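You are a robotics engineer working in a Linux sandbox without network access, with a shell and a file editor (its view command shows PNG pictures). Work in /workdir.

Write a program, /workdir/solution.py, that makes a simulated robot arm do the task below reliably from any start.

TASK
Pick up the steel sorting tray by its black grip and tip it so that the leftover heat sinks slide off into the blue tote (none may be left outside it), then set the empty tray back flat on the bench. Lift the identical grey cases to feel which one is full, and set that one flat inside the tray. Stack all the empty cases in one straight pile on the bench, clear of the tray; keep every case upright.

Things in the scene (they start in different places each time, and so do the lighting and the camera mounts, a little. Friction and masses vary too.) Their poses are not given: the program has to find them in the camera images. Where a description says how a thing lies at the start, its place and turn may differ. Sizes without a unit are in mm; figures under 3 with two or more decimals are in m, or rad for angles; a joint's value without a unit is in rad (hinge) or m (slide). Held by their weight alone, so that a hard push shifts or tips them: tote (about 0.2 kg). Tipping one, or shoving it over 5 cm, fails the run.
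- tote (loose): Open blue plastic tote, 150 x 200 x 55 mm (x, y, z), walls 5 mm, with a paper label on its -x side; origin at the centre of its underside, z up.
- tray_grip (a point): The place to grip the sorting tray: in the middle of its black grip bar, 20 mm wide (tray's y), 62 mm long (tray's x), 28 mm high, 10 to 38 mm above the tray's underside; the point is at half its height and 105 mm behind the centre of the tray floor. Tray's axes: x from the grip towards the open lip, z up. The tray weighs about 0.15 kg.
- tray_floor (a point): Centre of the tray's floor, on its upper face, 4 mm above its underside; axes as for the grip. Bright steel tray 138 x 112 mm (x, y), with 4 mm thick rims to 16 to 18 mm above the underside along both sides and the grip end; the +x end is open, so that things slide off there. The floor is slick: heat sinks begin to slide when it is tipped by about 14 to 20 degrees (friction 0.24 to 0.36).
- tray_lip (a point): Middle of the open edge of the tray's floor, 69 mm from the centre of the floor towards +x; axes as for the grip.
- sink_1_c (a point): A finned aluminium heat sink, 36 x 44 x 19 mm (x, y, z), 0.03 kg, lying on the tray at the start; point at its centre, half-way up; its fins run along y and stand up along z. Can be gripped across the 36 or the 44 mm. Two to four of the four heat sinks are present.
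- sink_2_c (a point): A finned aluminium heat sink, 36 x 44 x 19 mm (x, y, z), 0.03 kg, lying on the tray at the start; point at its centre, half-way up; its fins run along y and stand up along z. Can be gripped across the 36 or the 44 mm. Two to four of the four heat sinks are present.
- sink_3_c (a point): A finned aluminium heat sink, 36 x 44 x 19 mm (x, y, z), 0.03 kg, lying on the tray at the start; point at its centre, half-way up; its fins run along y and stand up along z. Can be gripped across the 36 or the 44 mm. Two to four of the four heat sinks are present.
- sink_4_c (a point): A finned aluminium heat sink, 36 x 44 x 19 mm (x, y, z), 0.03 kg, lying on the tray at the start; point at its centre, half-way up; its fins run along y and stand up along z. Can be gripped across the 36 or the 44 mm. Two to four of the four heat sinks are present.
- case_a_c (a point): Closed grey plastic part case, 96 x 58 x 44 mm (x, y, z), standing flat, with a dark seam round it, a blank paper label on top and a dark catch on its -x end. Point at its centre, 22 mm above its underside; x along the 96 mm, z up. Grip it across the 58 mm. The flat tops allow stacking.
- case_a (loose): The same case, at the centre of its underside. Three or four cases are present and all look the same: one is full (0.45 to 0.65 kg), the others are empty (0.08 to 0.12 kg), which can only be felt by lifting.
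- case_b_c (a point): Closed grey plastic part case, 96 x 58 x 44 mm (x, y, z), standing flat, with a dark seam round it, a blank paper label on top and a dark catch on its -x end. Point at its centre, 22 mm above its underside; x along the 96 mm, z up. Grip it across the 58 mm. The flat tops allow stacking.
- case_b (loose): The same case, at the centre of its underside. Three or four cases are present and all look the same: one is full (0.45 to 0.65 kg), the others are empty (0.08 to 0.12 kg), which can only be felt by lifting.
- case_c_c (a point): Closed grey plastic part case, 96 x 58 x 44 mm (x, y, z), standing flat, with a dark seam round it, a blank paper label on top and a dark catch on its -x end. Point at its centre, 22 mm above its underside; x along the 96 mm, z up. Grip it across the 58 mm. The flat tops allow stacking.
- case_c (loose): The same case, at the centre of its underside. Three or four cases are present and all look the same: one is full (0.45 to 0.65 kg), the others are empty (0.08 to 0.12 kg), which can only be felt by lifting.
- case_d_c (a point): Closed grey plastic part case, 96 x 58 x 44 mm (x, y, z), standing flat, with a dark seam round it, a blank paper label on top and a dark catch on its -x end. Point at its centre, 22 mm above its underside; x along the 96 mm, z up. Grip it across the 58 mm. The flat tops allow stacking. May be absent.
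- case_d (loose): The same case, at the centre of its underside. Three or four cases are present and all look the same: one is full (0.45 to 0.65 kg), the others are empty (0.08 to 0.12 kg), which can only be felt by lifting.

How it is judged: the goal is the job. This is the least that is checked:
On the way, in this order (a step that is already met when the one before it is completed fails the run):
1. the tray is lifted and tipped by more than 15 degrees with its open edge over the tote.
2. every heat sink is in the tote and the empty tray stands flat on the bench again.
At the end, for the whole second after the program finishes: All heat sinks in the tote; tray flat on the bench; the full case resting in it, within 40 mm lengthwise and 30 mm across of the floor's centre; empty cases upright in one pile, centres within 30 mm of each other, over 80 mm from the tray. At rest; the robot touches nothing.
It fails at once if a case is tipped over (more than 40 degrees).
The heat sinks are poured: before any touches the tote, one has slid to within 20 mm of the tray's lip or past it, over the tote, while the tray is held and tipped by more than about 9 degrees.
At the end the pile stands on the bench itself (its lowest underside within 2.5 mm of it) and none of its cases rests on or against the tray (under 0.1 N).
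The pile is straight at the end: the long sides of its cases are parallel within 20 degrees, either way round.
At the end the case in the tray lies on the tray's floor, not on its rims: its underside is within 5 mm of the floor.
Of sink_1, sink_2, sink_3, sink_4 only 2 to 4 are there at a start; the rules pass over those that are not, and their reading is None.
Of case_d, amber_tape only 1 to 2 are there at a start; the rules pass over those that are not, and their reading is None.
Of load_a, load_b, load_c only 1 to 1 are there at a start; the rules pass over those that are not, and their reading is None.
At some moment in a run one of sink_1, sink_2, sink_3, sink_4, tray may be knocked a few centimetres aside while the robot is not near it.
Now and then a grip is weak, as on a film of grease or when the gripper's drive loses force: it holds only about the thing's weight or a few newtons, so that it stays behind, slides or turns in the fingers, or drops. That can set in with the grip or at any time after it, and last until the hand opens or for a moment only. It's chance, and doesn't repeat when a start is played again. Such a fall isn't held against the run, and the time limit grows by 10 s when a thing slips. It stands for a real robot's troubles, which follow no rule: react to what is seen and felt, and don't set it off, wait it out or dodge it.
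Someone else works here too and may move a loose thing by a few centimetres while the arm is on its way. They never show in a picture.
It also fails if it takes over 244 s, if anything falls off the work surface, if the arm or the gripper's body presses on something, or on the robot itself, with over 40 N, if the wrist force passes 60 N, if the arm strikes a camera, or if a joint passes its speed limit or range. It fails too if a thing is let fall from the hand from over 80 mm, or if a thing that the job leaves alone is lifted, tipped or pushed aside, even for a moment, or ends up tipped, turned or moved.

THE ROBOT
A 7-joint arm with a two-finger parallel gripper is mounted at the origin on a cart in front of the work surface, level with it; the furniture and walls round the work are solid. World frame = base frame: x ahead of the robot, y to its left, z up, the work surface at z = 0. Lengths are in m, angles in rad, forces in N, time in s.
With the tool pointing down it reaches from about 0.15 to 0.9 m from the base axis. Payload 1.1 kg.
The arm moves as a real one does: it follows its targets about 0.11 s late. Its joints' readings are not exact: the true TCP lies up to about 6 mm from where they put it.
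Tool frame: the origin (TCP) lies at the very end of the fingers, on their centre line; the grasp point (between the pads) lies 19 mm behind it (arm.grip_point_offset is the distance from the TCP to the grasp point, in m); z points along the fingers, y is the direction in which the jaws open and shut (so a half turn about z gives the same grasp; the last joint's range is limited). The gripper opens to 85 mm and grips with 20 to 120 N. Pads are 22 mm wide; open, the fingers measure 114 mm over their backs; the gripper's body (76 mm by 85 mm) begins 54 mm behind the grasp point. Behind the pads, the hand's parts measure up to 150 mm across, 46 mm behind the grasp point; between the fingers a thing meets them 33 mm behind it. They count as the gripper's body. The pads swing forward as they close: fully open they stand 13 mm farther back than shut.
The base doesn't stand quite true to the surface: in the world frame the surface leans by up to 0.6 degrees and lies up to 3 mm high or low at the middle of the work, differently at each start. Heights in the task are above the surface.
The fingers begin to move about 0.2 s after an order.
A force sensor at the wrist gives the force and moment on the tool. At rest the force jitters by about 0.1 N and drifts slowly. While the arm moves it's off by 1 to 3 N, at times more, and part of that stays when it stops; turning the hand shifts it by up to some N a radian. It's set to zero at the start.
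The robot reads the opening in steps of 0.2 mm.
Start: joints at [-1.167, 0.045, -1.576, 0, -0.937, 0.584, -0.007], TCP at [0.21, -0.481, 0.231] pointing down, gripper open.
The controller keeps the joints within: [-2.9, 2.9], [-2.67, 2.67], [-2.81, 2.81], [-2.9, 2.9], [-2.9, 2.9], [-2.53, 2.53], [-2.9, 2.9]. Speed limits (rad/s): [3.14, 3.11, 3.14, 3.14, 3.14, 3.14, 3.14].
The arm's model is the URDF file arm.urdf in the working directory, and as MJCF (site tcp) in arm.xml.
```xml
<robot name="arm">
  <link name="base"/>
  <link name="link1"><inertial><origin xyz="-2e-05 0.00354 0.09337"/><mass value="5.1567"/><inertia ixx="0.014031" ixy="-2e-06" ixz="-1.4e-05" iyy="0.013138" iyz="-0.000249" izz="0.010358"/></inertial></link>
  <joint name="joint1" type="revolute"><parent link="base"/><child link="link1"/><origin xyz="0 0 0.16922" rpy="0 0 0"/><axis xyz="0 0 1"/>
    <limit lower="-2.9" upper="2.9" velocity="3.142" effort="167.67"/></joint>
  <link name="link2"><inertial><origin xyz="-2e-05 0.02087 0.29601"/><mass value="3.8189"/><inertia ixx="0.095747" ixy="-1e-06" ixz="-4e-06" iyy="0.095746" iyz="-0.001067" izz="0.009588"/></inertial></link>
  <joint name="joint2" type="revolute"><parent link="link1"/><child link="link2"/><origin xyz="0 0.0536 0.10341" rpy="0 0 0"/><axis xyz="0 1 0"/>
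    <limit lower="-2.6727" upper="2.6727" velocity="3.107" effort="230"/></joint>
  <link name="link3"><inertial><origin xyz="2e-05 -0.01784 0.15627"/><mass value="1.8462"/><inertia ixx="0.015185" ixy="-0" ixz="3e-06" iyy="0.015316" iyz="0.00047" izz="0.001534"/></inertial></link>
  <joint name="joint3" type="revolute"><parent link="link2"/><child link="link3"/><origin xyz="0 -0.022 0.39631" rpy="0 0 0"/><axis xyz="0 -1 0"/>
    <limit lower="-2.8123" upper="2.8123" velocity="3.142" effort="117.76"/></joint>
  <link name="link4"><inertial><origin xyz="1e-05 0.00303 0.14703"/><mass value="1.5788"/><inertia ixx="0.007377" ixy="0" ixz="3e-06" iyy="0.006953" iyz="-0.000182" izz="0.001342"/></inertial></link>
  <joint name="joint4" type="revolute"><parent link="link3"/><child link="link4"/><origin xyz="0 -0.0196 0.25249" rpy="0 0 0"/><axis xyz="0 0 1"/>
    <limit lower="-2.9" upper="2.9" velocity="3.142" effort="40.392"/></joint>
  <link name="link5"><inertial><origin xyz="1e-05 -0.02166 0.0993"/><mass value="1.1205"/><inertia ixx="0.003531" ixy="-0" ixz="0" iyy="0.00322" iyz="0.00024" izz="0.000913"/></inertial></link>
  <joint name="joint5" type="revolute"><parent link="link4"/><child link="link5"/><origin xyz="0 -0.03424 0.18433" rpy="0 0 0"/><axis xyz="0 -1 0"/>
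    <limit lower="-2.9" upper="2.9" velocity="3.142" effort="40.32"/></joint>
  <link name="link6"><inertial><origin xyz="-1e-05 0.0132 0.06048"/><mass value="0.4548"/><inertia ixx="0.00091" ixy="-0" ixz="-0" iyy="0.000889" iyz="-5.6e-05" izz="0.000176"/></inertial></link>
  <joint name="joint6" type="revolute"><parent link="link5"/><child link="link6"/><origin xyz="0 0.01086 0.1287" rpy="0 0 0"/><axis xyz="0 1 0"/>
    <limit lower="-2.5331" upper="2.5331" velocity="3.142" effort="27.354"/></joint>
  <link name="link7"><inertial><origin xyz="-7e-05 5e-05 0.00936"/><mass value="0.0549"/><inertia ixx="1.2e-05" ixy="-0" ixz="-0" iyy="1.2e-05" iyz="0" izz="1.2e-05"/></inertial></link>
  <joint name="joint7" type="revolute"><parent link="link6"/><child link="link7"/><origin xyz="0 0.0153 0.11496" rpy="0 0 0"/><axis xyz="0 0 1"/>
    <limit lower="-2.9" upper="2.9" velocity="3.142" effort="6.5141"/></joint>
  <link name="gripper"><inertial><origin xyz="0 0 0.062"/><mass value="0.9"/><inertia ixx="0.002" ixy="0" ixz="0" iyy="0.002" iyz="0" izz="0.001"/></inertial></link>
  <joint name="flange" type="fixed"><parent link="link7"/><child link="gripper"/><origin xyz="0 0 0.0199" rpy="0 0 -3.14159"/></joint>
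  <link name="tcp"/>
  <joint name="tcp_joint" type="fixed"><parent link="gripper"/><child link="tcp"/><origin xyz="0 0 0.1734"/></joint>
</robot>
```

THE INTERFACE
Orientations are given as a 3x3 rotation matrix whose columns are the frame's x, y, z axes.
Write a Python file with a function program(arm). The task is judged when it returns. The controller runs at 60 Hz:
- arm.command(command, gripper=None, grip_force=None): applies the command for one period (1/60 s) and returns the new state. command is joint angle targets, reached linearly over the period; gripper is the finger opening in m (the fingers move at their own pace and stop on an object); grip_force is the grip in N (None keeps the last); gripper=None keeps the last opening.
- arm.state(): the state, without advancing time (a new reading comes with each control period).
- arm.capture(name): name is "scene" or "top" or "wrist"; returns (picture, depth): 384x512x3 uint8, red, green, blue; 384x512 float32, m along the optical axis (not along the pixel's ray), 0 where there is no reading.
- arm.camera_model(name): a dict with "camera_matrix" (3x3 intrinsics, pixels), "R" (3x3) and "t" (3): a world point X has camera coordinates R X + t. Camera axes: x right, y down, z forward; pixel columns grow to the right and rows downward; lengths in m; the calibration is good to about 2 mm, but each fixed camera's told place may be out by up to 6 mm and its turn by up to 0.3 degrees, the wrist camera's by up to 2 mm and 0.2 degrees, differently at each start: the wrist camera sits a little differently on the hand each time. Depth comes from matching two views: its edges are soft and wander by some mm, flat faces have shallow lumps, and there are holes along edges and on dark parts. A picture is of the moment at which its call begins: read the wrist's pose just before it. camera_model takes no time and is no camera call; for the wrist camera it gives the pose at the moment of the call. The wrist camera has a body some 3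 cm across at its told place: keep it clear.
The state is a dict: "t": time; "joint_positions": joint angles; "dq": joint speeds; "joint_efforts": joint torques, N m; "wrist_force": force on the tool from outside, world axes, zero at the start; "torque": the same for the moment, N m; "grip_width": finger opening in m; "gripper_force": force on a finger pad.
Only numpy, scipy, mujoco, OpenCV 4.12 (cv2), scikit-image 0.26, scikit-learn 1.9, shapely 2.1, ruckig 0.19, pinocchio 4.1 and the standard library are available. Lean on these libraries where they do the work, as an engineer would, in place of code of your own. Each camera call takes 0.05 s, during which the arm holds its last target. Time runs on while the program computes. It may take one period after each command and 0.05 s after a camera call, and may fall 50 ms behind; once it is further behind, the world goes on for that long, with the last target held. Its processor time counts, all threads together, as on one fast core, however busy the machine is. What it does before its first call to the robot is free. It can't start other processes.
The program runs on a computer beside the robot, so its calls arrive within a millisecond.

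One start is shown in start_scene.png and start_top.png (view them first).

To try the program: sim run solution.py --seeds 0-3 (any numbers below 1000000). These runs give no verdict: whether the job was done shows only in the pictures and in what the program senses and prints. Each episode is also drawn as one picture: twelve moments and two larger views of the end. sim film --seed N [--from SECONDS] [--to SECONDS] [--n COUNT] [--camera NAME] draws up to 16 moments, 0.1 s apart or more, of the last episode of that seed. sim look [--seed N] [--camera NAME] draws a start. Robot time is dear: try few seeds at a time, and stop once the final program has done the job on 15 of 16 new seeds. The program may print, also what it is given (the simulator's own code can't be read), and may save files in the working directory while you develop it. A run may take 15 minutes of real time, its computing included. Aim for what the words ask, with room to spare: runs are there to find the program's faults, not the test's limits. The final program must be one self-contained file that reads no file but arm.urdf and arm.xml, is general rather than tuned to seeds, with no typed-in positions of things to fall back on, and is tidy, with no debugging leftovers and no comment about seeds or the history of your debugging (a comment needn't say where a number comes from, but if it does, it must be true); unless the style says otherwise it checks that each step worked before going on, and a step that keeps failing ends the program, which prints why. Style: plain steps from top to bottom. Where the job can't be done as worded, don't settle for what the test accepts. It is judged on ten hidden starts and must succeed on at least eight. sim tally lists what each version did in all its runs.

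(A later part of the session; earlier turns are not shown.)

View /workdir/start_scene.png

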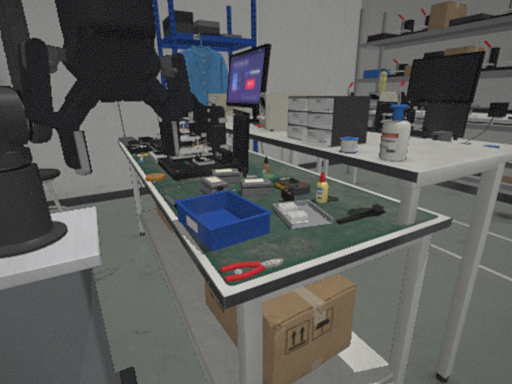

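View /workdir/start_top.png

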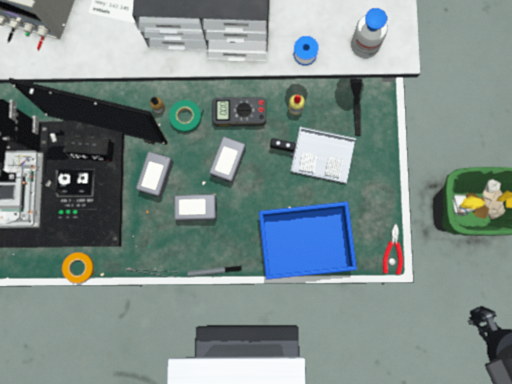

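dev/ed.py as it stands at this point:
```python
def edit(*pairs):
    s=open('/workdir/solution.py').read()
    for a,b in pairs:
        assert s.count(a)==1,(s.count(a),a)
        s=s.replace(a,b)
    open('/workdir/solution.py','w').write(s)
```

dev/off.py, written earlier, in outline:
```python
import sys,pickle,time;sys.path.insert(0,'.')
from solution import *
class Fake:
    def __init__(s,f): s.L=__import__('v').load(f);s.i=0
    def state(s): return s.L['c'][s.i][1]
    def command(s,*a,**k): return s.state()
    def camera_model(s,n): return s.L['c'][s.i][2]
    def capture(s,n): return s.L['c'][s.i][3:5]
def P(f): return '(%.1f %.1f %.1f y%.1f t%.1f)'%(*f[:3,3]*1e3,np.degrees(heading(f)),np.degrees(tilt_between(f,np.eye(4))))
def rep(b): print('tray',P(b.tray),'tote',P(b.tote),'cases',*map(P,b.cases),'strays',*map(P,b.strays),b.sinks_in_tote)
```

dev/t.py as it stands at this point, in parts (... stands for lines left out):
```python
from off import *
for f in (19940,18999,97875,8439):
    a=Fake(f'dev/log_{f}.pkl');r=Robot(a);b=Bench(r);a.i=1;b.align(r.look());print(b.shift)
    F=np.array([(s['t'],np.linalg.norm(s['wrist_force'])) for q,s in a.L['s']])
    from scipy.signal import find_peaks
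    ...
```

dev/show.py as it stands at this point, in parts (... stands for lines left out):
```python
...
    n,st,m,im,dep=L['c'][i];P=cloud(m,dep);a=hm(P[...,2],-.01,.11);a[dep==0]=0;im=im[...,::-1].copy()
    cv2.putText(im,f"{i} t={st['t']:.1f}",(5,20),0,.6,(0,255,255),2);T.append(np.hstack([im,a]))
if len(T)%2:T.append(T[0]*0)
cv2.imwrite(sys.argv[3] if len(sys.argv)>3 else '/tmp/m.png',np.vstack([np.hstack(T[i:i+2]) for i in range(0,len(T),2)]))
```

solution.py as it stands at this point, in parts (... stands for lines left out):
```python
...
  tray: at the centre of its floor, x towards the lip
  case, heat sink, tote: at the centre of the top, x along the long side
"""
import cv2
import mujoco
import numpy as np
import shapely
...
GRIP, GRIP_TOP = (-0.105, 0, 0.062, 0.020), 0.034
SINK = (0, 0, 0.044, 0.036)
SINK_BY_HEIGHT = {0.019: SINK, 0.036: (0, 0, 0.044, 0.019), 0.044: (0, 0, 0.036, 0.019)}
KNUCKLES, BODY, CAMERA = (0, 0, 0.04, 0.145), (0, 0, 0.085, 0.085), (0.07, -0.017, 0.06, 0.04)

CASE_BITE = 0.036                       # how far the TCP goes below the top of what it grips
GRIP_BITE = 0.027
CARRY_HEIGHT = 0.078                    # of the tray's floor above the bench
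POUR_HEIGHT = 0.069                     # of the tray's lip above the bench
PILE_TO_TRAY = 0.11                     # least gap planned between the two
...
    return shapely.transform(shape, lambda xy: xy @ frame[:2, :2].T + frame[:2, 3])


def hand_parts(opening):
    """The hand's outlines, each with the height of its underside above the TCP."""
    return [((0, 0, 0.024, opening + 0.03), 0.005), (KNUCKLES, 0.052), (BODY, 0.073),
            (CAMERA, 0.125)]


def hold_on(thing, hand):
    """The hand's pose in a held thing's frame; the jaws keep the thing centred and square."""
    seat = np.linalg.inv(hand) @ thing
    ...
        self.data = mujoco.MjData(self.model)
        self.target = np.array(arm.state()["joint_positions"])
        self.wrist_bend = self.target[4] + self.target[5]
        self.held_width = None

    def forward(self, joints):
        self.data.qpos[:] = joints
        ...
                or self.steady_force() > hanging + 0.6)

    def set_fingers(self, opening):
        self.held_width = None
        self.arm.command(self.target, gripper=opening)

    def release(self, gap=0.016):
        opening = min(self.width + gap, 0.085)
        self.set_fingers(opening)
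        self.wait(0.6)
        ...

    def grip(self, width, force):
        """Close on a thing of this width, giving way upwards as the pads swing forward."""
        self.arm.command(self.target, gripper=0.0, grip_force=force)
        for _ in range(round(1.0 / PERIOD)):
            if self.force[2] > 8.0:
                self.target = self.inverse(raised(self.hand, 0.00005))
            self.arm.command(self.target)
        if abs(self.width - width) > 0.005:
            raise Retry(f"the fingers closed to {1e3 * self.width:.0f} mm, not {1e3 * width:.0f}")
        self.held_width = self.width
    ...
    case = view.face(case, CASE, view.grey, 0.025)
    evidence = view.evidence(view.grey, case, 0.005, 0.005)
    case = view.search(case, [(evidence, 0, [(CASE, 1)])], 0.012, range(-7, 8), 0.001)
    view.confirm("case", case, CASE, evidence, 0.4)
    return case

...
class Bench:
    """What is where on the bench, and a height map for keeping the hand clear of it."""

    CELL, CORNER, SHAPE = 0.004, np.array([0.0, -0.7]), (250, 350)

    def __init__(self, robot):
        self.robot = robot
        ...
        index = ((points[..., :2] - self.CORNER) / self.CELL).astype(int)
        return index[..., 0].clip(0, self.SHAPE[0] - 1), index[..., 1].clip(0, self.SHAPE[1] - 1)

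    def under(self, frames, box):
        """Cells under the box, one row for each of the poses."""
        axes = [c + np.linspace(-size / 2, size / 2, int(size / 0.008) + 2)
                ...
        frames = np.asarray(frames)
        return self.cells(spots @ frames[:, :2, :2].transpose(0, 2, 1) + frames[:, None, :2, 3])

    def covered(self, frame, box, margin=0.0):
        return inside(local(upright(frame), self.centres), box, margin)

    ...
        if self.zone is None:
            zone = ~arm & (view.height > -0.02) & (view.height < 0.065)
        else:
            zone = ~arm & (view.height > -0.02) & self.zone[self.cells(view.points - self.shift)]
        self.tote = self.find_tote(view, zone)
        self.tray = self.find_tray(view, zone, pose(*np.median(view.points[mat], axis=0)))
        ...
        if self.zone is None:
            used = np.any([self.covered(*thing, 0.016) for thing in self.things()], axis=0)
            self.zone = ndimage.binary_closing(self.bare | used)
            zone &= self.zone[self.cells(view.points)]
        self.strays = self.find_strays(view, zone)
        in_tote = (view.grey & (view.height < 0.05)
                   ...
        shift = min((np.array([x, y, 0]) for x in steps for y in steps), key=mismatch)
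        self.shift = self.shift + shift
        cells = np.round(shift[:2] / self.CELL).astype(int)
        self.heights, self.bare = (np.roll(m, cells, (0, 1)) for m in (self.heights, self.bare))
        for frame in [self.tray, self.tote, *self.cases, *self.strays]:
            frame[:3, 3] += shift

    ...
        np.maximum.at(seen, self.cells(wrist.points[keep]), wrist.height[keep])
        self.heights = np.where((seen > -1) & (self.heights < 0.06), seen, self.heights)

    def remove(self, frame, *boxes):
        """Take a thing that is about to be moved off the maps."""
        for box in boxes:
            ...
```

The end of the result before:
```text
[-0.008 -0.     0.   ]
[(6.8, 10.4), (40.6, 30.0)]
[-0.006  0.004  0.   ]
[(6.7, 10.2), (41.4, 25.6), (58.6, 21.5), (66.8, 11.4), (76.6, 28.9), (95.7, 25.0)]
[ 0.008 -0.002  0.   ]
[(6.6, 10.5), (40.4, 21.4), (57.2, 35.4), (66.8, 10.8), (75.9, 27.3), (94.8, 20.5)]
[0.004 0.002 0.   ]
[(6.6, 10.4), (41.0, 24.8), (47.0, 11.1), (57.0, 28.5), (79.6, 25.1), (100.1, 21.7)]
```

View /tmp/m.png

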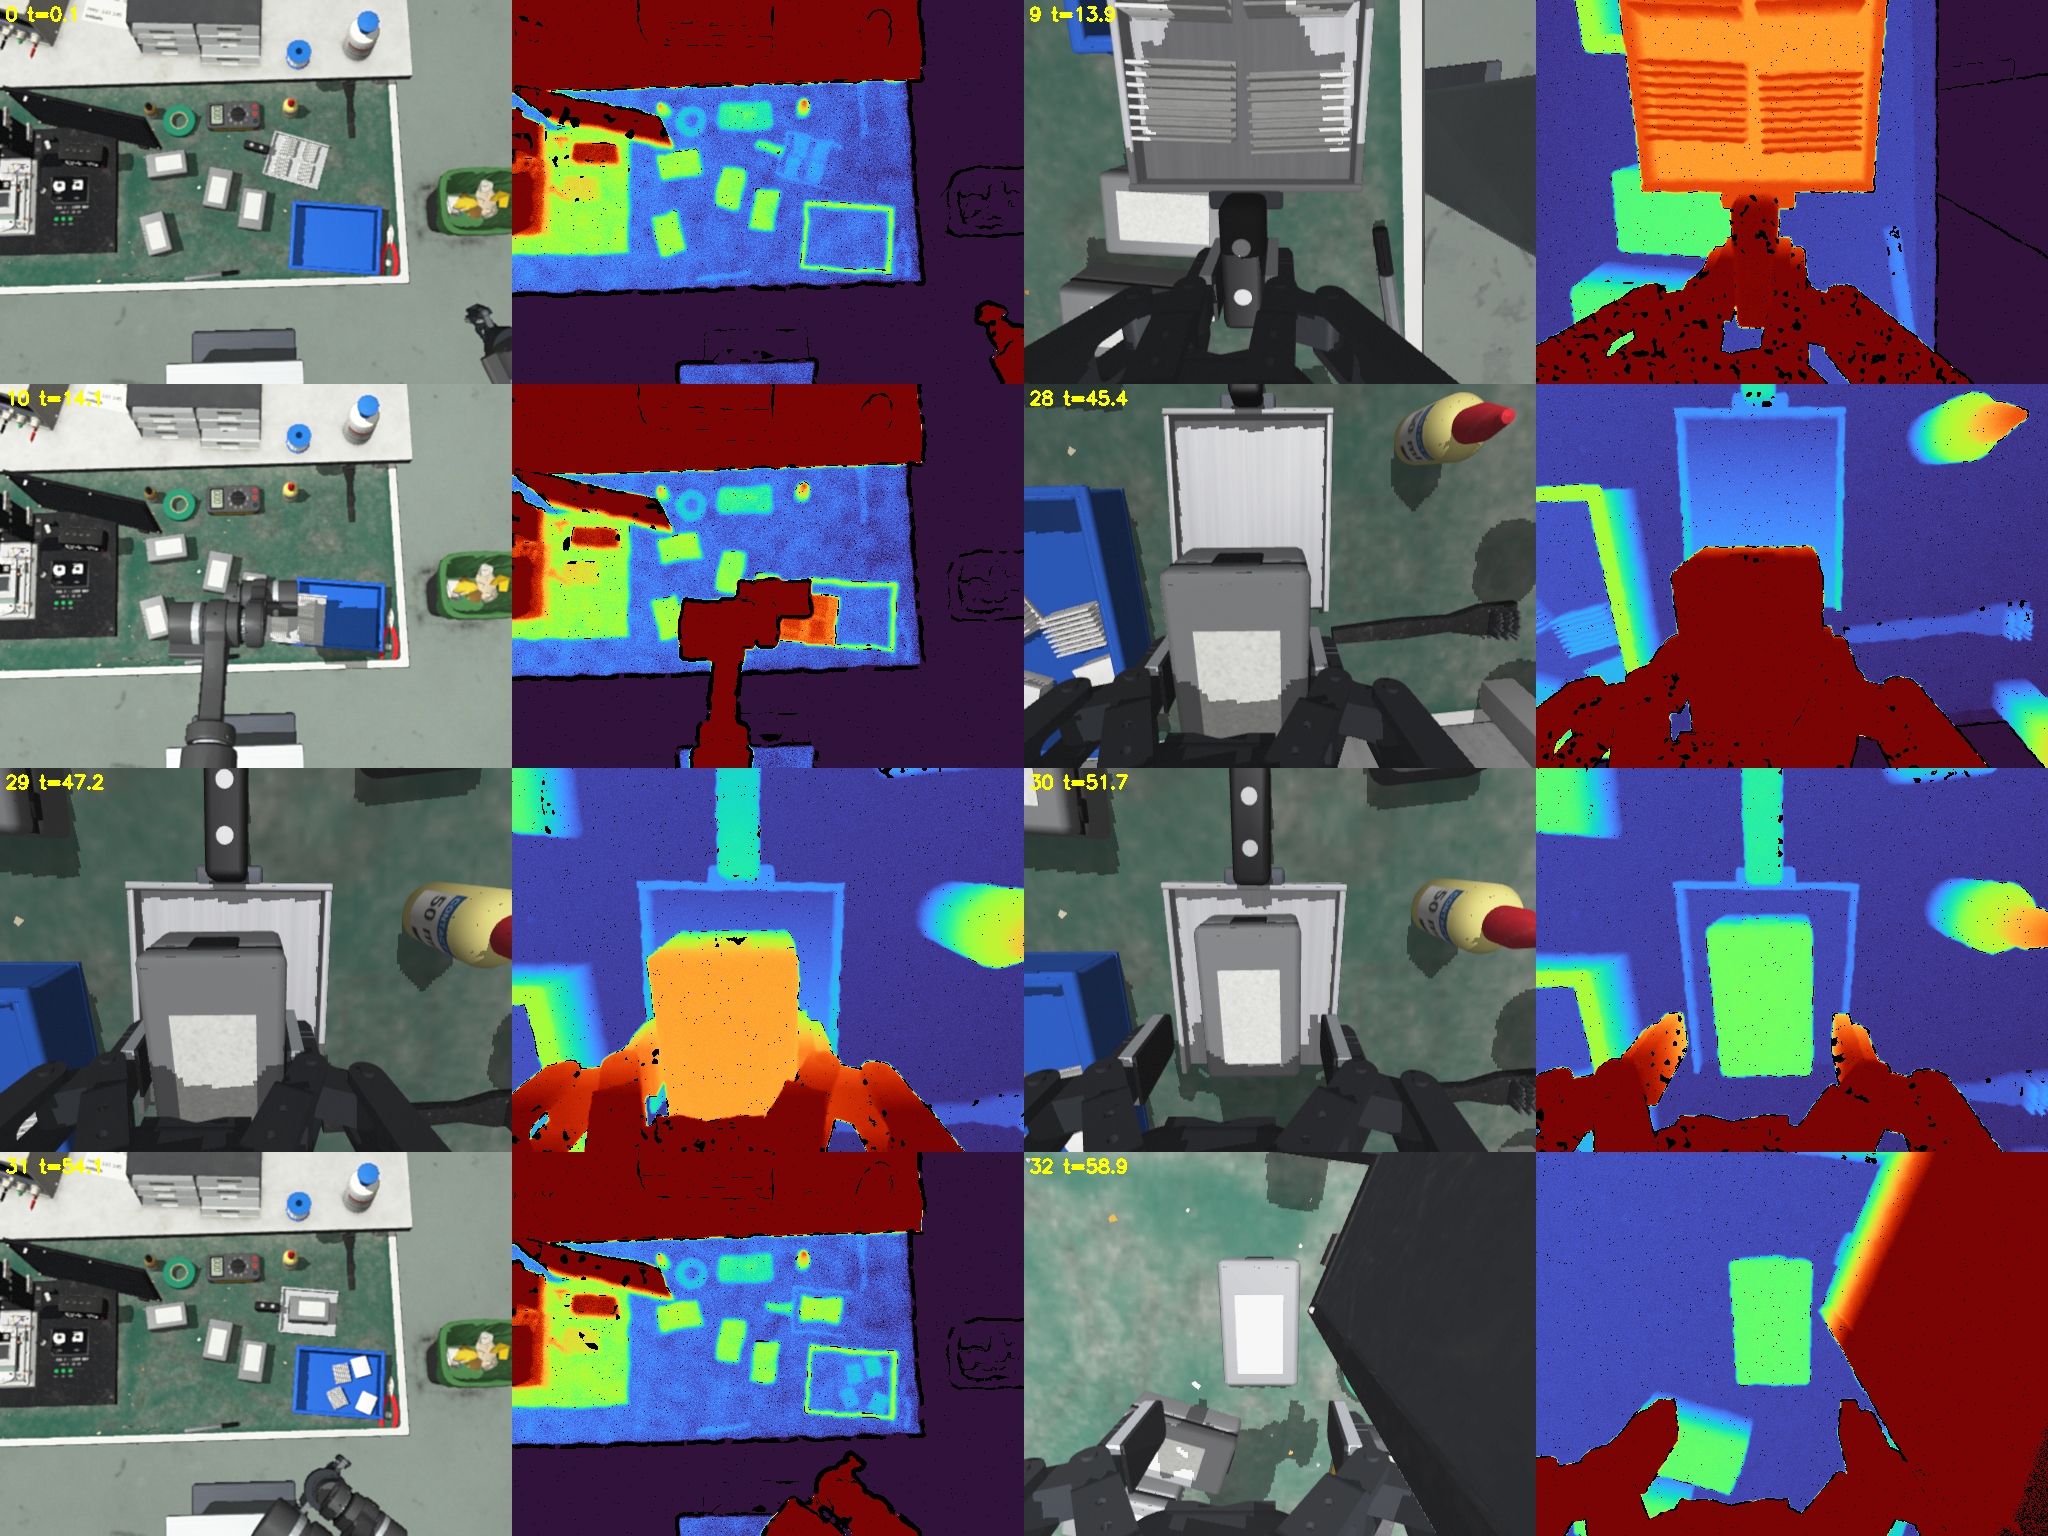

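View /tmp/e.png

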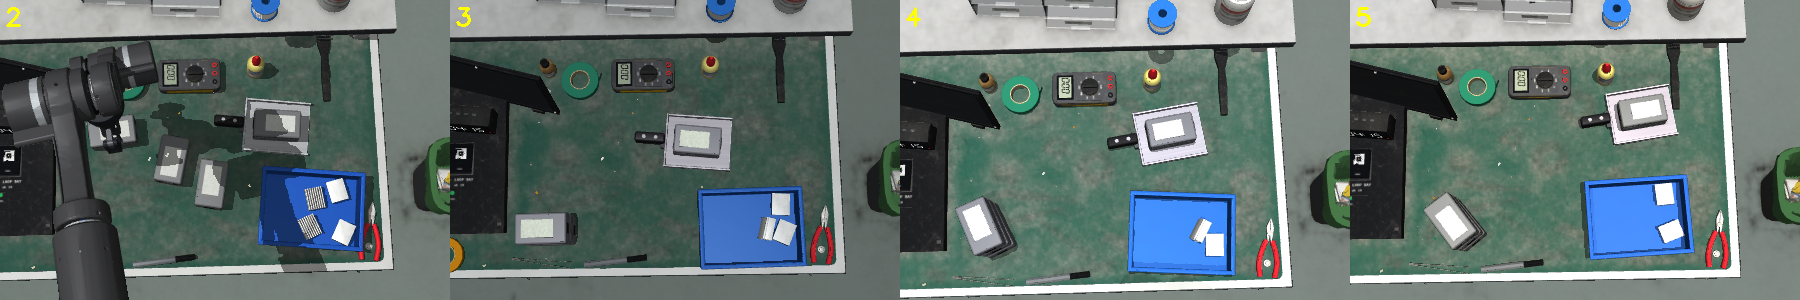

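```bash
cd /workdir/dev; python3 - <<'E'
from ed import edit
def between(a,b,new):
    s=open('../solution.py').read();i=s.index(a);j=s.index(b,i) if b else len(s)
    open('../solution.py','w').write(s[:i]+new+s[j:])
edit(("import cv2\n","from dataclasses import dataclass\nfrom itertools import product\n\nimport cv2\n"),
("KNUCKLES, BODY, CAMERA = (0, 0, 0.04, 0.145), (0, 0, 0.085, 0.085), (0.07, -0.017, 0.06, 0.04)",
 "FINGERS, KNUCKLES = (0, 0, 0.024, 0.114), (0, 0, 0.04, 0.15)        # with the hand wide open\nBODY, CAMERA = (0, 0, 0.08, 0.085), (0.07, -0.017, 0.06, 0.04)"),
("CASE_BITE = 0.036   ","FULLY_OPEN = 0.085\nMIN_ROOM = 0.005                        # least gap between the hand and anything else\nCASE_BITE = 0.036   "),
("GRIP_BITE = 0.027\n","GRIP_BITE, SINK_BITE = 0.027, 0.015\n"),
("min(self.width + gap, 0.085)","min(self.width + gap, FULLY_OPEN)"),
("""        self.arm.command(self.target, gripper=0.0, grip_force=force)
        for _ in range(round(1.0 / PERIOD)):
            if self.force[2] > 8.0:
                self.target = self.inverse(raised(self.hand, 0.00005))
            self.arm.command(self.target)
""","""        for squeeze in np.interp(np.arange(0, 1.4, PERIOD), [0.7, 1.1], [20, force]):
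            if self.force[2] > 6.0:
                self.target = self.inverse(raised(self.hand, 0.00005))
            self.arm.command(self.target, gripper=0.0, grip_force=float(squeeze))
"""),
('view.confirm("case", case, CASE, evidence, 0.4)','view.confirm("case", case, CASE, evidence, 0.25)'))
between("def hand_parts","def hold_on",'''def spots(box, z=0.0, pitch=0.008):
    """A grid of points that covers the box, at the given height."""
    axes = [c + np.linspace(-size / 2, size / 2, int(size / pitch) + 2)
            for c, size in zip(box[:2], box[2:])]
    return np.array(list(product(*axes, [z])))


def placed(frames, points):
    """The points in the world, one set for each of the poses."""
    frames = np.asarray(frames)
    return points @ frames[:, :3, :3].transpose(0, 2, 1) + frames[:, None, :3, 3]


def hand_points(opening):
    """Points that fill the hand and its camera."""
    shut = FULLY_OPEN - opening
    parts = [((*FINGERS[:3], FINGERS[3] - shut), (0.005, 0.03)),
             ((*KNUCKLES[:3], KNUCKLES[3] - shut / 2), (0.052, 0.08, 0.105)),
             (BODY, (0.073, 0.12, 0.17, 0.22, 0.27)), (CAMERA, (0.125, 0.16))]
    return np.vstack([spots(box, z, 0.014) for box, levels in parts for z in levels])


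''')
between("    def under(","    def covered","")
between("    def remove(",None,'''    def without(self, frame, box):
        """The height map with a thing left out."""
        gone = self.covered(frame, box, 0.011) & (self.heights < self.height_of(frame) + 0.045)
        return np.where(gone & ~self.covered(self.tote, TOTE), 0, self.heights)

    def remove(self, frame, box):
        """Take a thing that is being moved off the maps."""
        self.heights = self.without(frame, box)
        self.bare |= self.covered(frame, box, 0.018) & (self.heights < 0.012)

    def distances(self, blocked):
        return self.CELL * cv2.distanceTransform(np.uint8(~blocked), cv2.DIST_L2, 5).clip(max=100)

    def gaps(self, frames, box, blocked):
        """For each pose, the distance from the box to the blocked cells."""
        return self.distances(blocked)[self.cells(placed(frames, spots(box)))].min(axis=1)

    def room(self, heights):
        """For each level over the bench, the sideways distance to anything that comes near it."""
        return np.array([self.distances(heights > max(z - 0.005, 0.014))
                         for z in np.arange(0, 0.4, self.LEVEL)])

    def clearances(self, frames, points, room):
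        """For each pose, the room round the points."""
        points = placed(frames, points)
        z = points[..., 2] - points[..., :2] @ self.view.plane[:2] - self.view.plane[2]
        levels = (z / self.LEVEL).astype(int).clip(0, len(room) - 1)
        return room[(levels, *self.cells(points))].min(axis=1)

    def hand_gaps(self, hands, opening, heights=None):
        """Room round the hand at each pose and on its way in; negative if out of its range."""
        points = hand_points(opening)
        points = np.vstack([points, points[::3] + [0, 0, 0.05]])
        gaps = self.clearances(hands, points, self.room(self.heights if heights is None else heights))
        return np.where([abs(twist(hand)) < MAX_TWIST for hand in hands], gaps, -1.0)

    def best_hand(self, hands, opening, costs=0.0, heights=None):
        """The hand pose with the most room; with enough room, the cheapest and least turned."""
        now = self.robot.hand
        gaps = self.hand_gaps(hands, opening, heights)
        turns = np.abs([turn_between(now, hand) for hand in hands])
        best = np.argmax((gaps > MIN_ROOM) + gaps.clip(max=0.016) - 0.001 * turns - costs)
        return hands[best], gaps[best]

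    def travel(self, goal, load=None):
        """Go up, across and down to the goal by the lowest way that passes over everything.

        The load is the underside of what the hand holds, as points in the hand's frame.
        """
        start, room = self.robot.hand, self.room(self.heights)
        points = hand_points(max(self.robot.width, self.robot.opening))
        lowest = min(start[2, 3], goal[2, 3])
        if load is not None:
            points, lowest = np.vstack([points, load]), start[2, 3]
        routes = [[start, goal]]
        for share in (0.0, 0.5, 1.0):   # turning on the spot, where turning on the way is blocked
            before, after = start.copy(), goal.copy()
            before[:3, 3] = after[:3, 3] = (1 - share) * start[:3, 3] + share * goal[:3, 3]
            routes.append([start, before, after, goal])
        paths = [np.vstack([blend(a, b, np.linspace(0, 1, 40 if distance(a, b) > 0.001 else 12))
                            for a, b in zip(route, route[1:])]) for route in routes]
        for z, (route, path) in product(np.arange(lowest, 0.36, 0.01), zip(routes, paths)):
            path[:, 2, 3] = z - 0.01
            gaps = self.clearances(path, points, room)
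            if gaps.min() >= np.clip(min(gaps[0], gaps[-1]) - 0.002, self.CELL, 0.016) - 1e-6:
                break
        else:
            raise Retry("there is no free way for the hand")
        if start[2, 3] < z:
            self.robot.move(at_height(start, z))
        for frame in route[1:]:
            self.robot.move(at_height(frame, max(z, goal[2, 3])))
        if goal[2, 3] < z:
            self.robot.move(goal, 0.15)

    def park_and_survey(self):
        park = pose(*PARK)
        self.travel(park @ pose(yaw=bearing(park) + np.clip(twist(self.robot.hand), -1.5, 1.5)))
        self.survey()


# ---------------------------------------------------------------- parts of every step

@dataclass
class Job:
    """How far the job has got."""
    robot: Robot
    bench: Bench
    case_count: int
    failures: int = 0                   # of the current step, in a row
    hold: np.ndarray = None             # the hand's pose in the frame of what it holds
    tray_home: np.ndarray = None
    tray_set_down: bool = False
    full_case_placed: bool = False
    pile: np.ndarray = None             # pose of its top case
    stacked: int = 0


def repeat(job, name, step, done):
    """Do the step, surveying the bench after each go, until done(job) says that it worked."""
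    for _ in range(4 * MAX_TRIES):
        try:
            if job.failures:
                let_go(job.robot)
                job.bench.park_and_survey()
            if done(job):
                job.failures = 0
                return
            step(job)
            job.bench.park_and_survey()
            job.failures = 0
        except Retry as reason:
            job.failures += 1
            print(f"{name}: {reason}")
            if job.failures == MAX_TRIES:
                raise Stop(f"{name} failed {MAX_TRIES} times in a row: {reason}")
    raise Stop(f"{name} keeps coming undone")


def let_go(robot):
    """After a failure, set down whatever is still in the fingers and back away."""
    robot.wait(0.4)
    if robot.held_width is not None and robot.width > 0.012:
        robot.touch_down(robot.hand[2, 3], 0.015)
    robot.set_fingers(min(robot.width + 0.018, FULLY_OPEN) if robot.opening == 0 else robot.opening)
    robot.wait(0.7)
    robot.move(robot.hand @ pose(z=0.05), 0.08)


def look_closely(job, measure, guess, viewpoint, load=None):
    """Measure a thing from viewpoint(its pose), following it if it has been moved."""
    for _ in range(MAX_TRIES):
        job.bench.travel(viewpoint(guess), load)
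        view = job.robot.look()
        found = measure(view, guess)
        if distance(found, guess) < 0.018:
            return found, view
        guess = found
    raise Retry("the thing to be measured keeps moving")


def set_down(robot, hand, gap=0.016):
    """Lower the load until it is felt to stand with the hand about here, and let it go."""
    robot.move(raised(hand, 0.025), 0.15)
    robot.move(raised(hand, 0.005), 0.025)
    if not robot.touch_down(0.012):
        raise Retry("nothing was felt underneath when setting down")
    robot.wait(0.3)
    robot.release(gap)
    robot.move(robot.hand @ pose(z=0.05), 0.12)


# ---------------------------------------------------------------- step 1: empty the tray

def empty_tray(job):
    """Pour the tray out and set it back; heat sinks that were spilt are picked up."""
    bench = job.bench
    job.tray_set_down = False
    job.robot.set_fingers(0.05)
    tray, view = look_closely(job, measure_tray, bench.tray, over_tray)
    if job.tray_home is None:
        job.tray_home = on_plane(view.plane, tray) @ pose(z=TRAY_FLOOR)
        bench.align(view)
    loaded = tray_is_loaded(view, tray)
    if bench.strays and not loaded and bench.height_of(tray) < 0.025:
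        collect_stray(job, tray)
        return
    bench.remove(bench.tray, TRAY)
    bench.remove(bench.tray, GRIP)
    site = choose_tray_site(job)
    lift_tray(job, tray)
    if loaded:
        pour(job)
    put_tray_down(job, site)
    job.tray_set_down = True


def tray_is_done(job):
    return job.tray_set_down and job.bench.sinks_in_tote and not job.bench.strays


def over_tray(tray):
    return upright(tray) @ pose(-0.045, 0, 0.125)


def choose_tray_site(job):
    """Bare bench near where the tray stood, clear of the clutter, with room to put a case in."""
    bench = job.bench
    steps = np.arange(-0.08, 0.081, 0.01)
    moves = np.array(list(product(steps, steps, (-0.2, 0, 0.2))))
    sites = np.array([job.tray_home @ pose(x, y, 0, yaw) for x, y, yaw in moves])
    blocked = ~bench.bare
    for case in bench.cases:
        blocked |= bench.covered(case, FINGERS)
    if job.stacked:
        blocked |= bench.covered(job.pile, CASE, PILE_TO_TRAY)
    gaps = np.min([bench.gaps(sites, TRAY, blocked), bench.gaps(sites, GRIP, blocked),
                   0.4 * bench.gaps(sites, TRAY, ~bench.zone),
                   bench.hand_gaps(sites @ pose(GRIP[0], 0, GRIP_TOP - GRIP_BITE), 0.05),
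                   bench.hand_gaps(sites @ pose(z=CASE_HEIGHT - CASE_BITE), 0.075)], axis=0)
    best = np.argmax((gaps > 0) + gaps.clip(max=0.026)
                     - np.linalg.norm(moves * [0.06, 0.06, 0.006], axis=1))
    if gaps[best] <= 0:
        raise Retry("there is no room to set the tray down")
    return sites[best]


def lift_tray(job, tray):
    robot = job.robot
    job.hold = pose(GRIP[0], 0, GRIP_TOP - GRIP_BITE)
    robot.move(tray @ job.hold @ pose(z=GRIP_BITE + 0.015), 0.2)
    close_up = measure_tray(robot.look(), tray)
    if distance(close_up @ job.hold, tray @ job.hold) > 0.01:
        raise Retry("the tray was moved")
    tray = close_up
    robot.move(tray @ job.hold, 0.03)
    robot.grip(GRIP[3], 100)
    move_tray(job, raised(tray, 0.018), tries=1)
    height = max(job.tray_home[2, 3] - TRAY_FLOOR + CARRY_HEIGHT, tray[2, 3] + 0.018)
    carry_tray(job, at_height(upright(tray), height))


def move_tray(job, goal, speed=0.12, tries=2):
    """Move the held tray and see that it got there; a turn in the fingers is made up for."""
    for _ in range(tries):
        job.robot.move(goal @ job.hold, speed)
        view = job.robot.look()
        expected = view.hand @ np.linalg.inv(job.hold)
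        tray = measure_tray(view, expected, 0.03, 4)
        job.hold = hold_on(tray, view.hand)
        if tilt_between(tray, expected) < 0.06 and abs(tray[2, 3] - expected[2, 3]) < 0.007:
            return view
        if tilt_between(tray, view.hand) > 0.5:
            break
    raise Retry("the tray turns in the fingers")


def carry_tray(job, goal):
    """Carry the tray in short stages, so that a slip is seen before it drags anything along."""
    start = job.robot.hand @ np.linalg.inv(job.hold)
    stages = int(max(np.linalg.norm(goal[:3, 3] - start[:3, 3]) / 0.05,
                     tilt_between(start, goal) / 0.3)) + 1
    for frame in blend(start, goal, np.arange(1, stages + 1) / stages):
        view = move_tray(job, frame)
    return view


def over_tote(job, height, degrees=0):
    """The tray's pose with its lip at this height over the tote, a little short of the middle."""
    lip = at_height(upright(facing(job.bench.tote, job.tray_home)),
                    job.tray_home[2, 3] - TRAY_FLOOR + height)
    return lip @ pose(-0.025, pitch=np.radians(degrees)) @ pose(-TRAY_LIP)


def pour(job):
    """Bring the lip over the tote, wherever that is by now, and tip the tray about it."""
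    bench = job.bench
    for _ in range(MAX_TRIES):
        aimed_at = bench.tote
        carry_tray(job, over_tote(job, CARRY_HEIGHT))
        bench.tote = measure_tote(job.robot.look("top", bench.shift), aimed_at)
        if distance(aimed_at, bench.tote) < 0.008:
            break
    else:
        raise Retry("the tote keeps moving")
    for degrees in (11, 18, 25, 32):
        move_tray(job, over_tote(job, POUR_HEIGHT, degrees), 0.04)
    job.robot.wait(0.5)
    carry_tray(job, over_tote(job, CARRY_HEIGHT))


def put_tray_down(job, site):
    view = carry_tray(job, raised(site, CARRY_HEIGHT - TRAY_FLOOR))
    site = on_plane(view.plane, site) @ pose(z=TRAY_FLOOR)
    move_tray(job, raised(site, 0.025))
    set_down(job.robot, site @ job.hold, 0.03)
    job.robot.move(over_tray(site))
    view = job.robot.look()
    tray = measure_tray(view, site)
    lean = np.degrees(tilt_between(tray, site))
    # Empty, the tray is heavier at its grip and rocks back on to it by 9 degrees when let go.
    if lean > 11 or tray[2, 3] - site[2, 3] > 0.015:
        raise Retry("the tray does not stand on the bench")
    if tray_is_loaded(view, tray):
        raise Retry("the tray is not empty")
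    print(f"the empty tray is back on the bench, leaning {lean:.1f} degrees")


def collect_stray(job, tray):
    """Put a spilt heat sink in the tote, or back on the tray if none has been poured yet."""
    robot, bench = job.robot, job.bench
    sink = bench.strays[0]
    others = [(tray, TRAY), (tray, GRIP), *((case, CASE) for case in bench.cases)]
    robot.set_fingers(0.06)
    bench.travel(pose(*sink[:2, 3], 0.11, bearing(sink)) @ pose(-0.05))
    view = robot.look()
    sink, box = measure_sink(view, sink, others)
    bench.refresh(view)
    hands = [sink @ pose(z=-SINK_BITE, yaw=i * np.pi / 2) for i in range(4)]
    hand, _ = bench.best_hand(hands, 0.06, heights=bench.without(sink, box))
    bench.travel(hand @ pose(z=SINK_BITE + 0.015))
    robot.move(hand, 0.02)
    robot.grip(box[3] if abs(hand[:3, 0] @ sink[:3, 0]) > 0.7 else box[2], 30)
    target = upright(bench.tote if bench.sinks_in_tote else tray)
    above, _ = bench.best_hand(both_ways(at_height(target, 0.09)), 0.06)
    bench.travel(above, spots(SINK, SINK_BITE - bench.height_of(sink)))
    robot.move(at_height(above, hand[2, 3] + 0.05), 0.08)
    if not robot.touch_down(0.06, 0.015):
        raise Retry("nothing was felt under the heat sink")
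    robot.release()
    robot.move(above, 0.12)
    print("picked up a spilt heat sink")


# ---------------------------------------------------------------- step 2: sort the cases

def sort_case(job):
    """Lift a case and, by its weight, put it in the tray or on the pile."""
    if not job.tray_set_down:           # it was knocked to where no case can be put in it
        empty_tray(job)
        return
    loose = loose_cases(job)
    if job.stacked:                     # clear the pile's neighbours while it is low
        loose.sort(key=lambda case: distance(case, job.pile))
    else:
        loose.sort(key=lambda case: -distance(case, job.bench.tray))
    case, weight = lift_case(job, loose.pop(job.failures // 2 % len(loose)))
    print(f"the case weighs {weight:.1f} N")
    awkward = abs(job.hold[0, 3]) > 0.015 or tilt_between(job.hold, pose()) > 0.1
    try:
        if weight < EMPTY_BELOW and not job.stacked:
            job.pile, job.stacked = put_case_on_bench(job, case, loose), 1
        elif awkward:                   # to be gripped again where there is room
            put_case_on_bench(job, case, loose)
        elif weight < EMPTY_BELOW:
            put_case_on_pile(job)
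        elif weight > FULL_ABOVE and not job.full_case_placed:
            put_case_in_tray(job)
        else:
            raise Retry("the weight fits neither an empty case nor the one full case")
    except Retry:
        if job.robot.holding:
            job.bench.travel(raised(case @ job.hold, 0.03), case_underside(job))
            set_down(job.robot, case @ job.hold)
        raise


def loose_cases(job):
    """The cases still to be dealt with, after checking the finished ones against the survey."""
    bench = job.bench
    loose = list(bench.cases)
    in_tray = [case for case in loose
               if inside(local(bench.tray, case[:3, 3]), (0, 0, 0.056, 0.048))
               and bench.height_of(case) < TRAY_FLOOR + CASE_HEIGHT + 0.008]
    job.full_case_placed = job.full_case_placed and bool(in_tray)
    if job.full_case_placed:
        loose = [case for case in loose if case is not in_tray[0]]
    if job.stacked:
        top = min(bench.cases, key=lambda case: distance(case, job.pile), default=None)
        if top is None or distance(top, job.pile) > 0.08:
            raise Retry("the pile is not in view")
        count = round(bench.height_of(top) / CASE_HEIGHT)
        if count <= job.stacked:
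            job.stacked, job.pile = count, top
            loose = [case for case in loose if case is not top]
    return loose


def cases_are_done(job):
    if loose_cases(job):
        return False
    if not job.full_case_placed or job.stacked != job.case_count - 1:
        raise Retry(f"no loose case is in view, but {job.stacked} of {job.case_count} are "
                    f"stacked and {'one' if job.full_case_placed else 'none'} is in the tray")
    return True


def choose_case_grip(bench, case):
    """Hold and finger opening for a case: upright and central, unless something is in the way."""
    options = np.array(list(product(np.arange(-0.03, 0.031, 0.01), (0, 0.008),
                                    (0, -0.25, 0.25, -0.5, 0.5), (0, np.pi))))
    pads = 0.024                        # the hand leans about this point above the TCP
    hands = [case @ pose(x, 0, pads - CASE_BITE + up, yaw, lean) @ pose(z=-pads)
             for x, up, lean, yaw in options]
    costs = abs(options) @ [0.25, 0.3, 0.01, 0] + 0.003 * (options[:, 2] != 0)
    choices = []
    for opening in (0.08, 0.069):
        hand, gap = bench.best_hand(hands, opening, costs, bench.without(case, CASE))
        hold = np.linalg.inv(case) @ hand
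        merit = min(gap, 0.01) - 0.1 * abs(hold[0, 3]) - 0.01 * tilt_between(hand, case)
        choices.append(((gap > MIN_ROOM) + merit + 0.01 * opening, hold, opening, gap))
    return max(choices, key=lambda choice: choice[0])[1:]


def lift_case(job, guess):
    """Lift a case a little; returns where it stood and its weight."""
    robot, bench = job.robot, job.bench
    stand_off = pose(z=CASE_BITE + 0.018)
    hold, opening, _ = choose_case_grip(bench, guess)
    robot.set_fingers(opening)
    case, view = look_closely(job, measure_case, guess,
                              lambda case: raised(upright(case) @ hold @ stand_off, 0.05))
    bench.refresh(view)
    job.hold, opening, gap = choose_case_grip(bench, case)
    if gap < MIN_ROOM:
        raise Retry("there is no room for the hand round the case")
    hand = case @ job.hold
    robot.set_fingers(opening)
    bench.travel(hand @ stand_off)
    close_up = measure_case(robot.look(), case)
    if distance(close_up, case) > 0.005 or abs(wrap(heading(close_up) - heading(case))) > 0.1:
        raise Retry("the case was moved")
    unloaded = robot.wait(0.25)
    robot.move(hand, 0.03)
    robot.grip(CASE[3], 60)
    robot.move(raised(hand, 0.02), 0.06)
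    weight = unloaded - robot.steady_force()
    lifted = check_held_case(job)
    if lifted[2, 3] < case[2, 3] + 0.015 or tilt_between(lifted, case) > 0.08:
        raise Retry("the case slides in the fingers")
    if bench.height_of(case) < 1.5 * CASE_HEIGHT:
        bench.remove(case, CASE)
    return case, weight


def check_held_case(job):
    """Measure how the case sits in the fingers; returns its pose."""
    view = job.robot.look()
    case = measure_case(view, view.hand @ np.linalg.inv(job.hold), 0.02)
    job.hold = hold_on(facing(case, view.hand), view.hand)
    return case


def case_underside(job):
    return local(job.hold, spots(CASE, -CASE_HEIGHT))


def place_case(job, goal):
    """Set the held case down so that it has the goal pose, and see that it has."""
    bench = job.bench
    bench.travel(raised(goal @ job.hold, 0.03), case_underside(job))
    check_held_case(job)
    set_down(job.robot, goal @ job.hold)
    bench.heights[bench.covered(goal, CASE)] = bench.height_of(goal)
    case = measure_case(job.robot.look(), goal)
    if (distance(case, goal) > 0.01 or abs(case[2, 3] - goal[2, 3]) > 0.004
            or tilt_between(case, goal) > 0.05 or abs(wrap(heading(case) - heading(goal))) > 0.14):
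        raise Retry("the case does not stand where it was put")
    return case


def put_case_on_bench(job, case, others):
    """Set the held case on bare bench where even a pile would be in nothing's way."""
    bench = job.bench
    blocked = ~bench.bare | bench.covered(bench.tray, TRAY, PILE_TO_TRAY)
    blocked |= bench.covered(bench.tray, GRIP, PILE_TO_TRAY)
    for other in others + [job.pile] * bool(job.stacked):
        blocked |= bench.covered(other, KNUCKLES)
    centres = bench.centres[::3, ::3][bench.distances(blocked)[::3, ::3] > CASE[3] / 2]
    if not len(centres):
        raise Retry("there is no room for the case on the bench")
    z = on_plane(bench.view.plane, case)[2, 3] + CASE_HEIGHT
    turns = np.radians(np.arange(-90, 91, 15))
    sites = np.tile([pose(z=z, yaw=heading(job.robot.hand) + turn) for turn in turns],
                    (len(centres), 1, 1))
    sites[:, :2, 3] = centres[:, :2].repeat(len(turns), axis=0)
    gaps = np.minimum(bench.gaps(sites, CASE, blocked), bench.hand_gaps(sites @ job.hold, 0.08))
    from_tall = bench.gaps(sites, BODY, bench.heights > 0.1)
    costs = (0.05 * np.linalg.norm(sites[:, :2, 3] - case[:2, 3], axis=1)
             + 0.002 * np.tile(abs(turns), len(centres)))
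    best = np.argmax((gaps > 0) + gaps.clip(max=0.03) + 0.2 * from_tall.clip(max=0.12) - costs)
    if gaps[best] <= 0:
        raise Retry("there is no room for the case on the bench")
    bench.travel(raised(sites[best] @ job.hold, 0.03), case_underside(job))
    return place_case(job, on_plane(job.robot.look().plane, sites[best]) @ pose(z=CASE_HEIGHT))


def put_case_on_pile(job):
    bench = job.bench
    on_top = pose(z=CASE_HEIGHT) @ job.hold
    hand, _ = bench.best_hand([way @ on_top for way in both_ways(job.pile)], 0.075)

    def beside(pile):
        """Where the camera sees the pile past the held case."""
        hands = [upright(pile) @ pose(-0.06, y, 0.04) @ on_top for y in (0.07, -0.07)]
        return bench.best_hand(hands, 0.06, np.array([0, 0.004]))[0]

    pile, _ = look_closely(job, measure_case, facing(job.pile, hand), beside, case_underside(job))
    job.pile = place_case(job, pile @ pose(z=CASE_HEIGHT))
    job.stacked += 1


def put_case_in_tray(job):
    bench = job.bench

    def seat(tray, plane):
        """The hand's pose, and its room, once the case has pressed the tray flat."""
        flat = on_plane(plane, tray) @ pose(z=TRAY_FLOOR + CASE_HEIGHT)
        options = np.array(list(product((0, 0.012), (0, -0.006, 0.006), (0, np.pi))))
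        return bench.best_hand([flat @ pose(x, y, 0, yaw) @ job.hold for x, y, yaw in options],
                               0.075, abs(options) @ [0.5, 0.7, 0], bench.without(bench.tray, TRAY))

    def short_of(tray):
        return raised(seat(tray, bench.view.plane)[0] @ pose(-0.05), 0.076)

    tray, view = look_closely(job, measure_tray, bench.tray, short_of, case_underside(job))
    bench.remove(bench.tray, GRIP)
    hand, gap = seat(tray, view.plane)
    if gap < MIN_ROOM or not bench.zone[bench.covered(tray, TRAY)].all():
        job.tray_set_down = False
        raise Retry("the tray is too close to something else")
    place_case(job, hand @ np.linalg.inv(job.hold))
    job.full_case_placed = True


# ---------------------------------------------------------------- step 3: check the result

def check_result(job):
    bench = job.bench
    if bench.strays or not bench.sinks_in_tote:
        raise Stop("a heat sink lies outside the tote")
    gap = outline(job.pile, CASE).distance(outline(bench.tray, TRAY, GRIP))
    if gap < 0.08:
        raise Stop(f"the pile is only {1e3 * gap:.0f} mm from the tray")
    print(f"done: {job.stacked} empty cases are stacked {1e3 * gap:.0f} mm from the tray")


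def program(arm):
    cv2.setNumThreads(1)
    robot = Robot(arm)
    try:
        bench = Bench(robot)
        job = Job(robot, bench, len(bench.cases))
        repeat(job, "emptying the tray", empty_tray, tray_is_done)
        repeat(job, "sorting the cases", sort_case, cases_are_done)
        check_result(job)
    except (Retry, Stop) as reason:
        print(f"stopped: {reason}")
    robot.wait(0.3)
''')
edit(("    CELL, CORNER, SHAPE = 0.004, np.array([0.0, -0.7]), (250, 350)\n","    CELL, LEVEL = 0.004, 0.005          # map resolution, sideways and upwards\n    CORNER, SHAPE = np.array([0.0, -0.7]), (250, 350)\n"),
("        self.held_width = None\n\n    def forward","        self.opening, self.held_width = FULLY_OPEN, None\n\n    def forward"),
("        self.held_width = None\n        self.arm.command(self.target, gripper=opening)","        self.opening, self.held_width = opening, None\n        self.arm.command(self.target, gripper=opening)"),
("        for squeeze in","        self.opening = 0\n        for squeeze in"),
("self.zone[self.cells(view.points - self.shift)]","self.zone[self.cells(view.points)]"),
("        self.heights, self.bare = (np.roll(m, cells, (0, 1)) for m in (self.heights, self.bare))\n","        for grid in (self.heights, self.bare, self.zone):\n            grid[:] = np.roll(grid, cells, (0, 1))\n"))
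E
cd ..; cat > dev/t.py <<'E'
from off import *
T=[]
for f in (19940,18999,97875,8439,76068):
    a=Fake(f'dev/log_{f}.pkl');r=Robot(a);b=Bench(r);a.i=1;v=r.look();b.align(v)
    j=Job(r,b,4);j.tray_home=on_plane(v.plane,measure_tray(v,b.tray))@pose(z=.004)
    for c in b.cases:
        t=time.process_time();h,o,g=choose_case_grip(b,c);print(f,P(c),P(h),o,g,time.process_time()-t)
    b.remove(b.tray,TRAY);b.remove(b.tray,GRIP);s=choose_tray_site(j);print(P(j.tray_home),P(s))
    T.append(np.dstack([b.bare*120+b.zone*100,b.zone*200,255*(b.covered(s,TRAY)|b.covered(s,GRIP))])[200:70:-1,260:70:-1])
T.append(T[0]*0)
cv2.imwrite('/tmp/m.png',cv2.resize(np.uint8(np.vstack([np.hstack(T[:3]),np.hstack(T[3:])])),None,fx=3,fy=3,interpolation=0))
E
OMP_NUM_THREADS=1 python3 dev/t.py
```

View /tmp/m.png

```text
19940 (612.4 149.9 49.0 y95.7 t0.0) (0.0 0.0 -36.0 y180.0 t0.0) 0.08 0.0 0.131260371
19940 (447.3 173.5 49.5 y13.1 t0.0) (0.0 0.0 -36.0 y0.0 t0.0) 0.08 0.044000003 0.11016687300000005
19940 (550.8 28.1 47.3 y167.5 t0.0) (0.0 0.0 -36.0 y180.0 t0.0) 0.069 0.008 0.11102031600000006
19940 (499.4 -50.6 47.3 y167.8 t0.0) (0.0 0.0 -36.0 y180.0 t0.0) 0.069 0.008 0.10795908300000012
(620.9 -158.9 1.4 y-107.0 t0.7) (615.1 -178.1 1.4 y-95.5 t0.7)
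18999 (428.7 172.3 41.4 y104.7 t0.0) (0.0 0.0 -36.0 y180.0 t0.0) 0.08 0.0295752 0.1082033029999998
18999 (547.1 171.9 44.3 y71.2 t0.0) (0.0 0.0 -36.0 y180.0 t0.0) 0.08 0.024787601 0.10767917300000018
18999 (487.4 -20.9 43.6 y17.7 t0.0) (0.0 0.0 -36.0 y-0.0 t0.0) 0.08 0.048 0.108945544
18999 (608.1 51.7 45.1 y33.5 t0.0) (0.0 0.0 -36.0 y180.0 t0.0) 0.08 0.0287752 0.10876131300000003
(617.7 -155.6 2.0 y-103.0 t0.2) (591.5 -180.3 1.9 y-91.5 t0.2)
97875 (601.1 46.1 43.3 y78.9 t0.0) (-0.0 0.0 -36.0 y180.0 t0.0) 0.08 0.0207876 0.11108352599999982
97875 (482.0 2.9 43.1 y130.1 t0.0) (0.0 0.0 -36.0 y180.0 t0.0) 0.08 0.039150402 0.10827452299999951
97875 (591.3 181.0 41.8 y158.9 t0.0) (0.0 0.0 -36.0 y0.0 t0.0) 0.08 0.028 0.10962207400000068
97875 (460.9 181.2 44.2 y21.8 t0.0) (0.0 0.0 -36.0 y0.0 t0.0) 0.08 0.028 0.11113296500000036
(628.3 -187.4 3.0 y-80.0 t0.9) (608.6 -190.8 3.3 y-91.5 t0.9)
8439 (473.7 20.0 33.4 y100.1 t0.0) (0.0 0.0 -36.0 y180.0 t0.0) 0.08 0.0199876 0.12232375399999995
8439 (442.5 158.0 35.9 y41.9 t0.0) (0.0 0.0 -36.0 y-0.0 t0.0) 0.08 0.0367876 0.10609193099999992
8439 (598.6 183.7 36.0 y168.3 t0.0) (0.0 0.0 -36.0 y0.0 t0.0) 0.069 0.020000001 0.10840774299999989
8439 (588.5 62.6 34.8 y63.4 t0.0) (0.0 -0.0 -36.0 y180.0 t0.0) 0.08 0.0375628 0.10679352199999936
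(647.1 -190.1 -0.5 y-80.0 t0.8) (625.6 -183.7 -0.2 y-80.0 t0.8)
76068 (436.1 60.9 45.6 y0.9 t0.0) (0.0 0.0 -36.0 y-0.0 t0.0) 0.08 0.024 0.10721553100000047
76068 (450.9 174.9 46.8 y13.7 t0.0) (0.0 0.0 -36.0 y0.0 t0.0) 0.08 0.024 0.10682491200000044
76068 (591.0 81.7 45.1 y107.8 t0.0) (0.0 0.0 -36.0 y180.0 t0.0) 0.08 0.0375752 0.10611275199999959
(633.9 -191.3 4.9 y-79.0 t0.6) (626.0 -203.0 4.9 y-67.5 t0.6)
```

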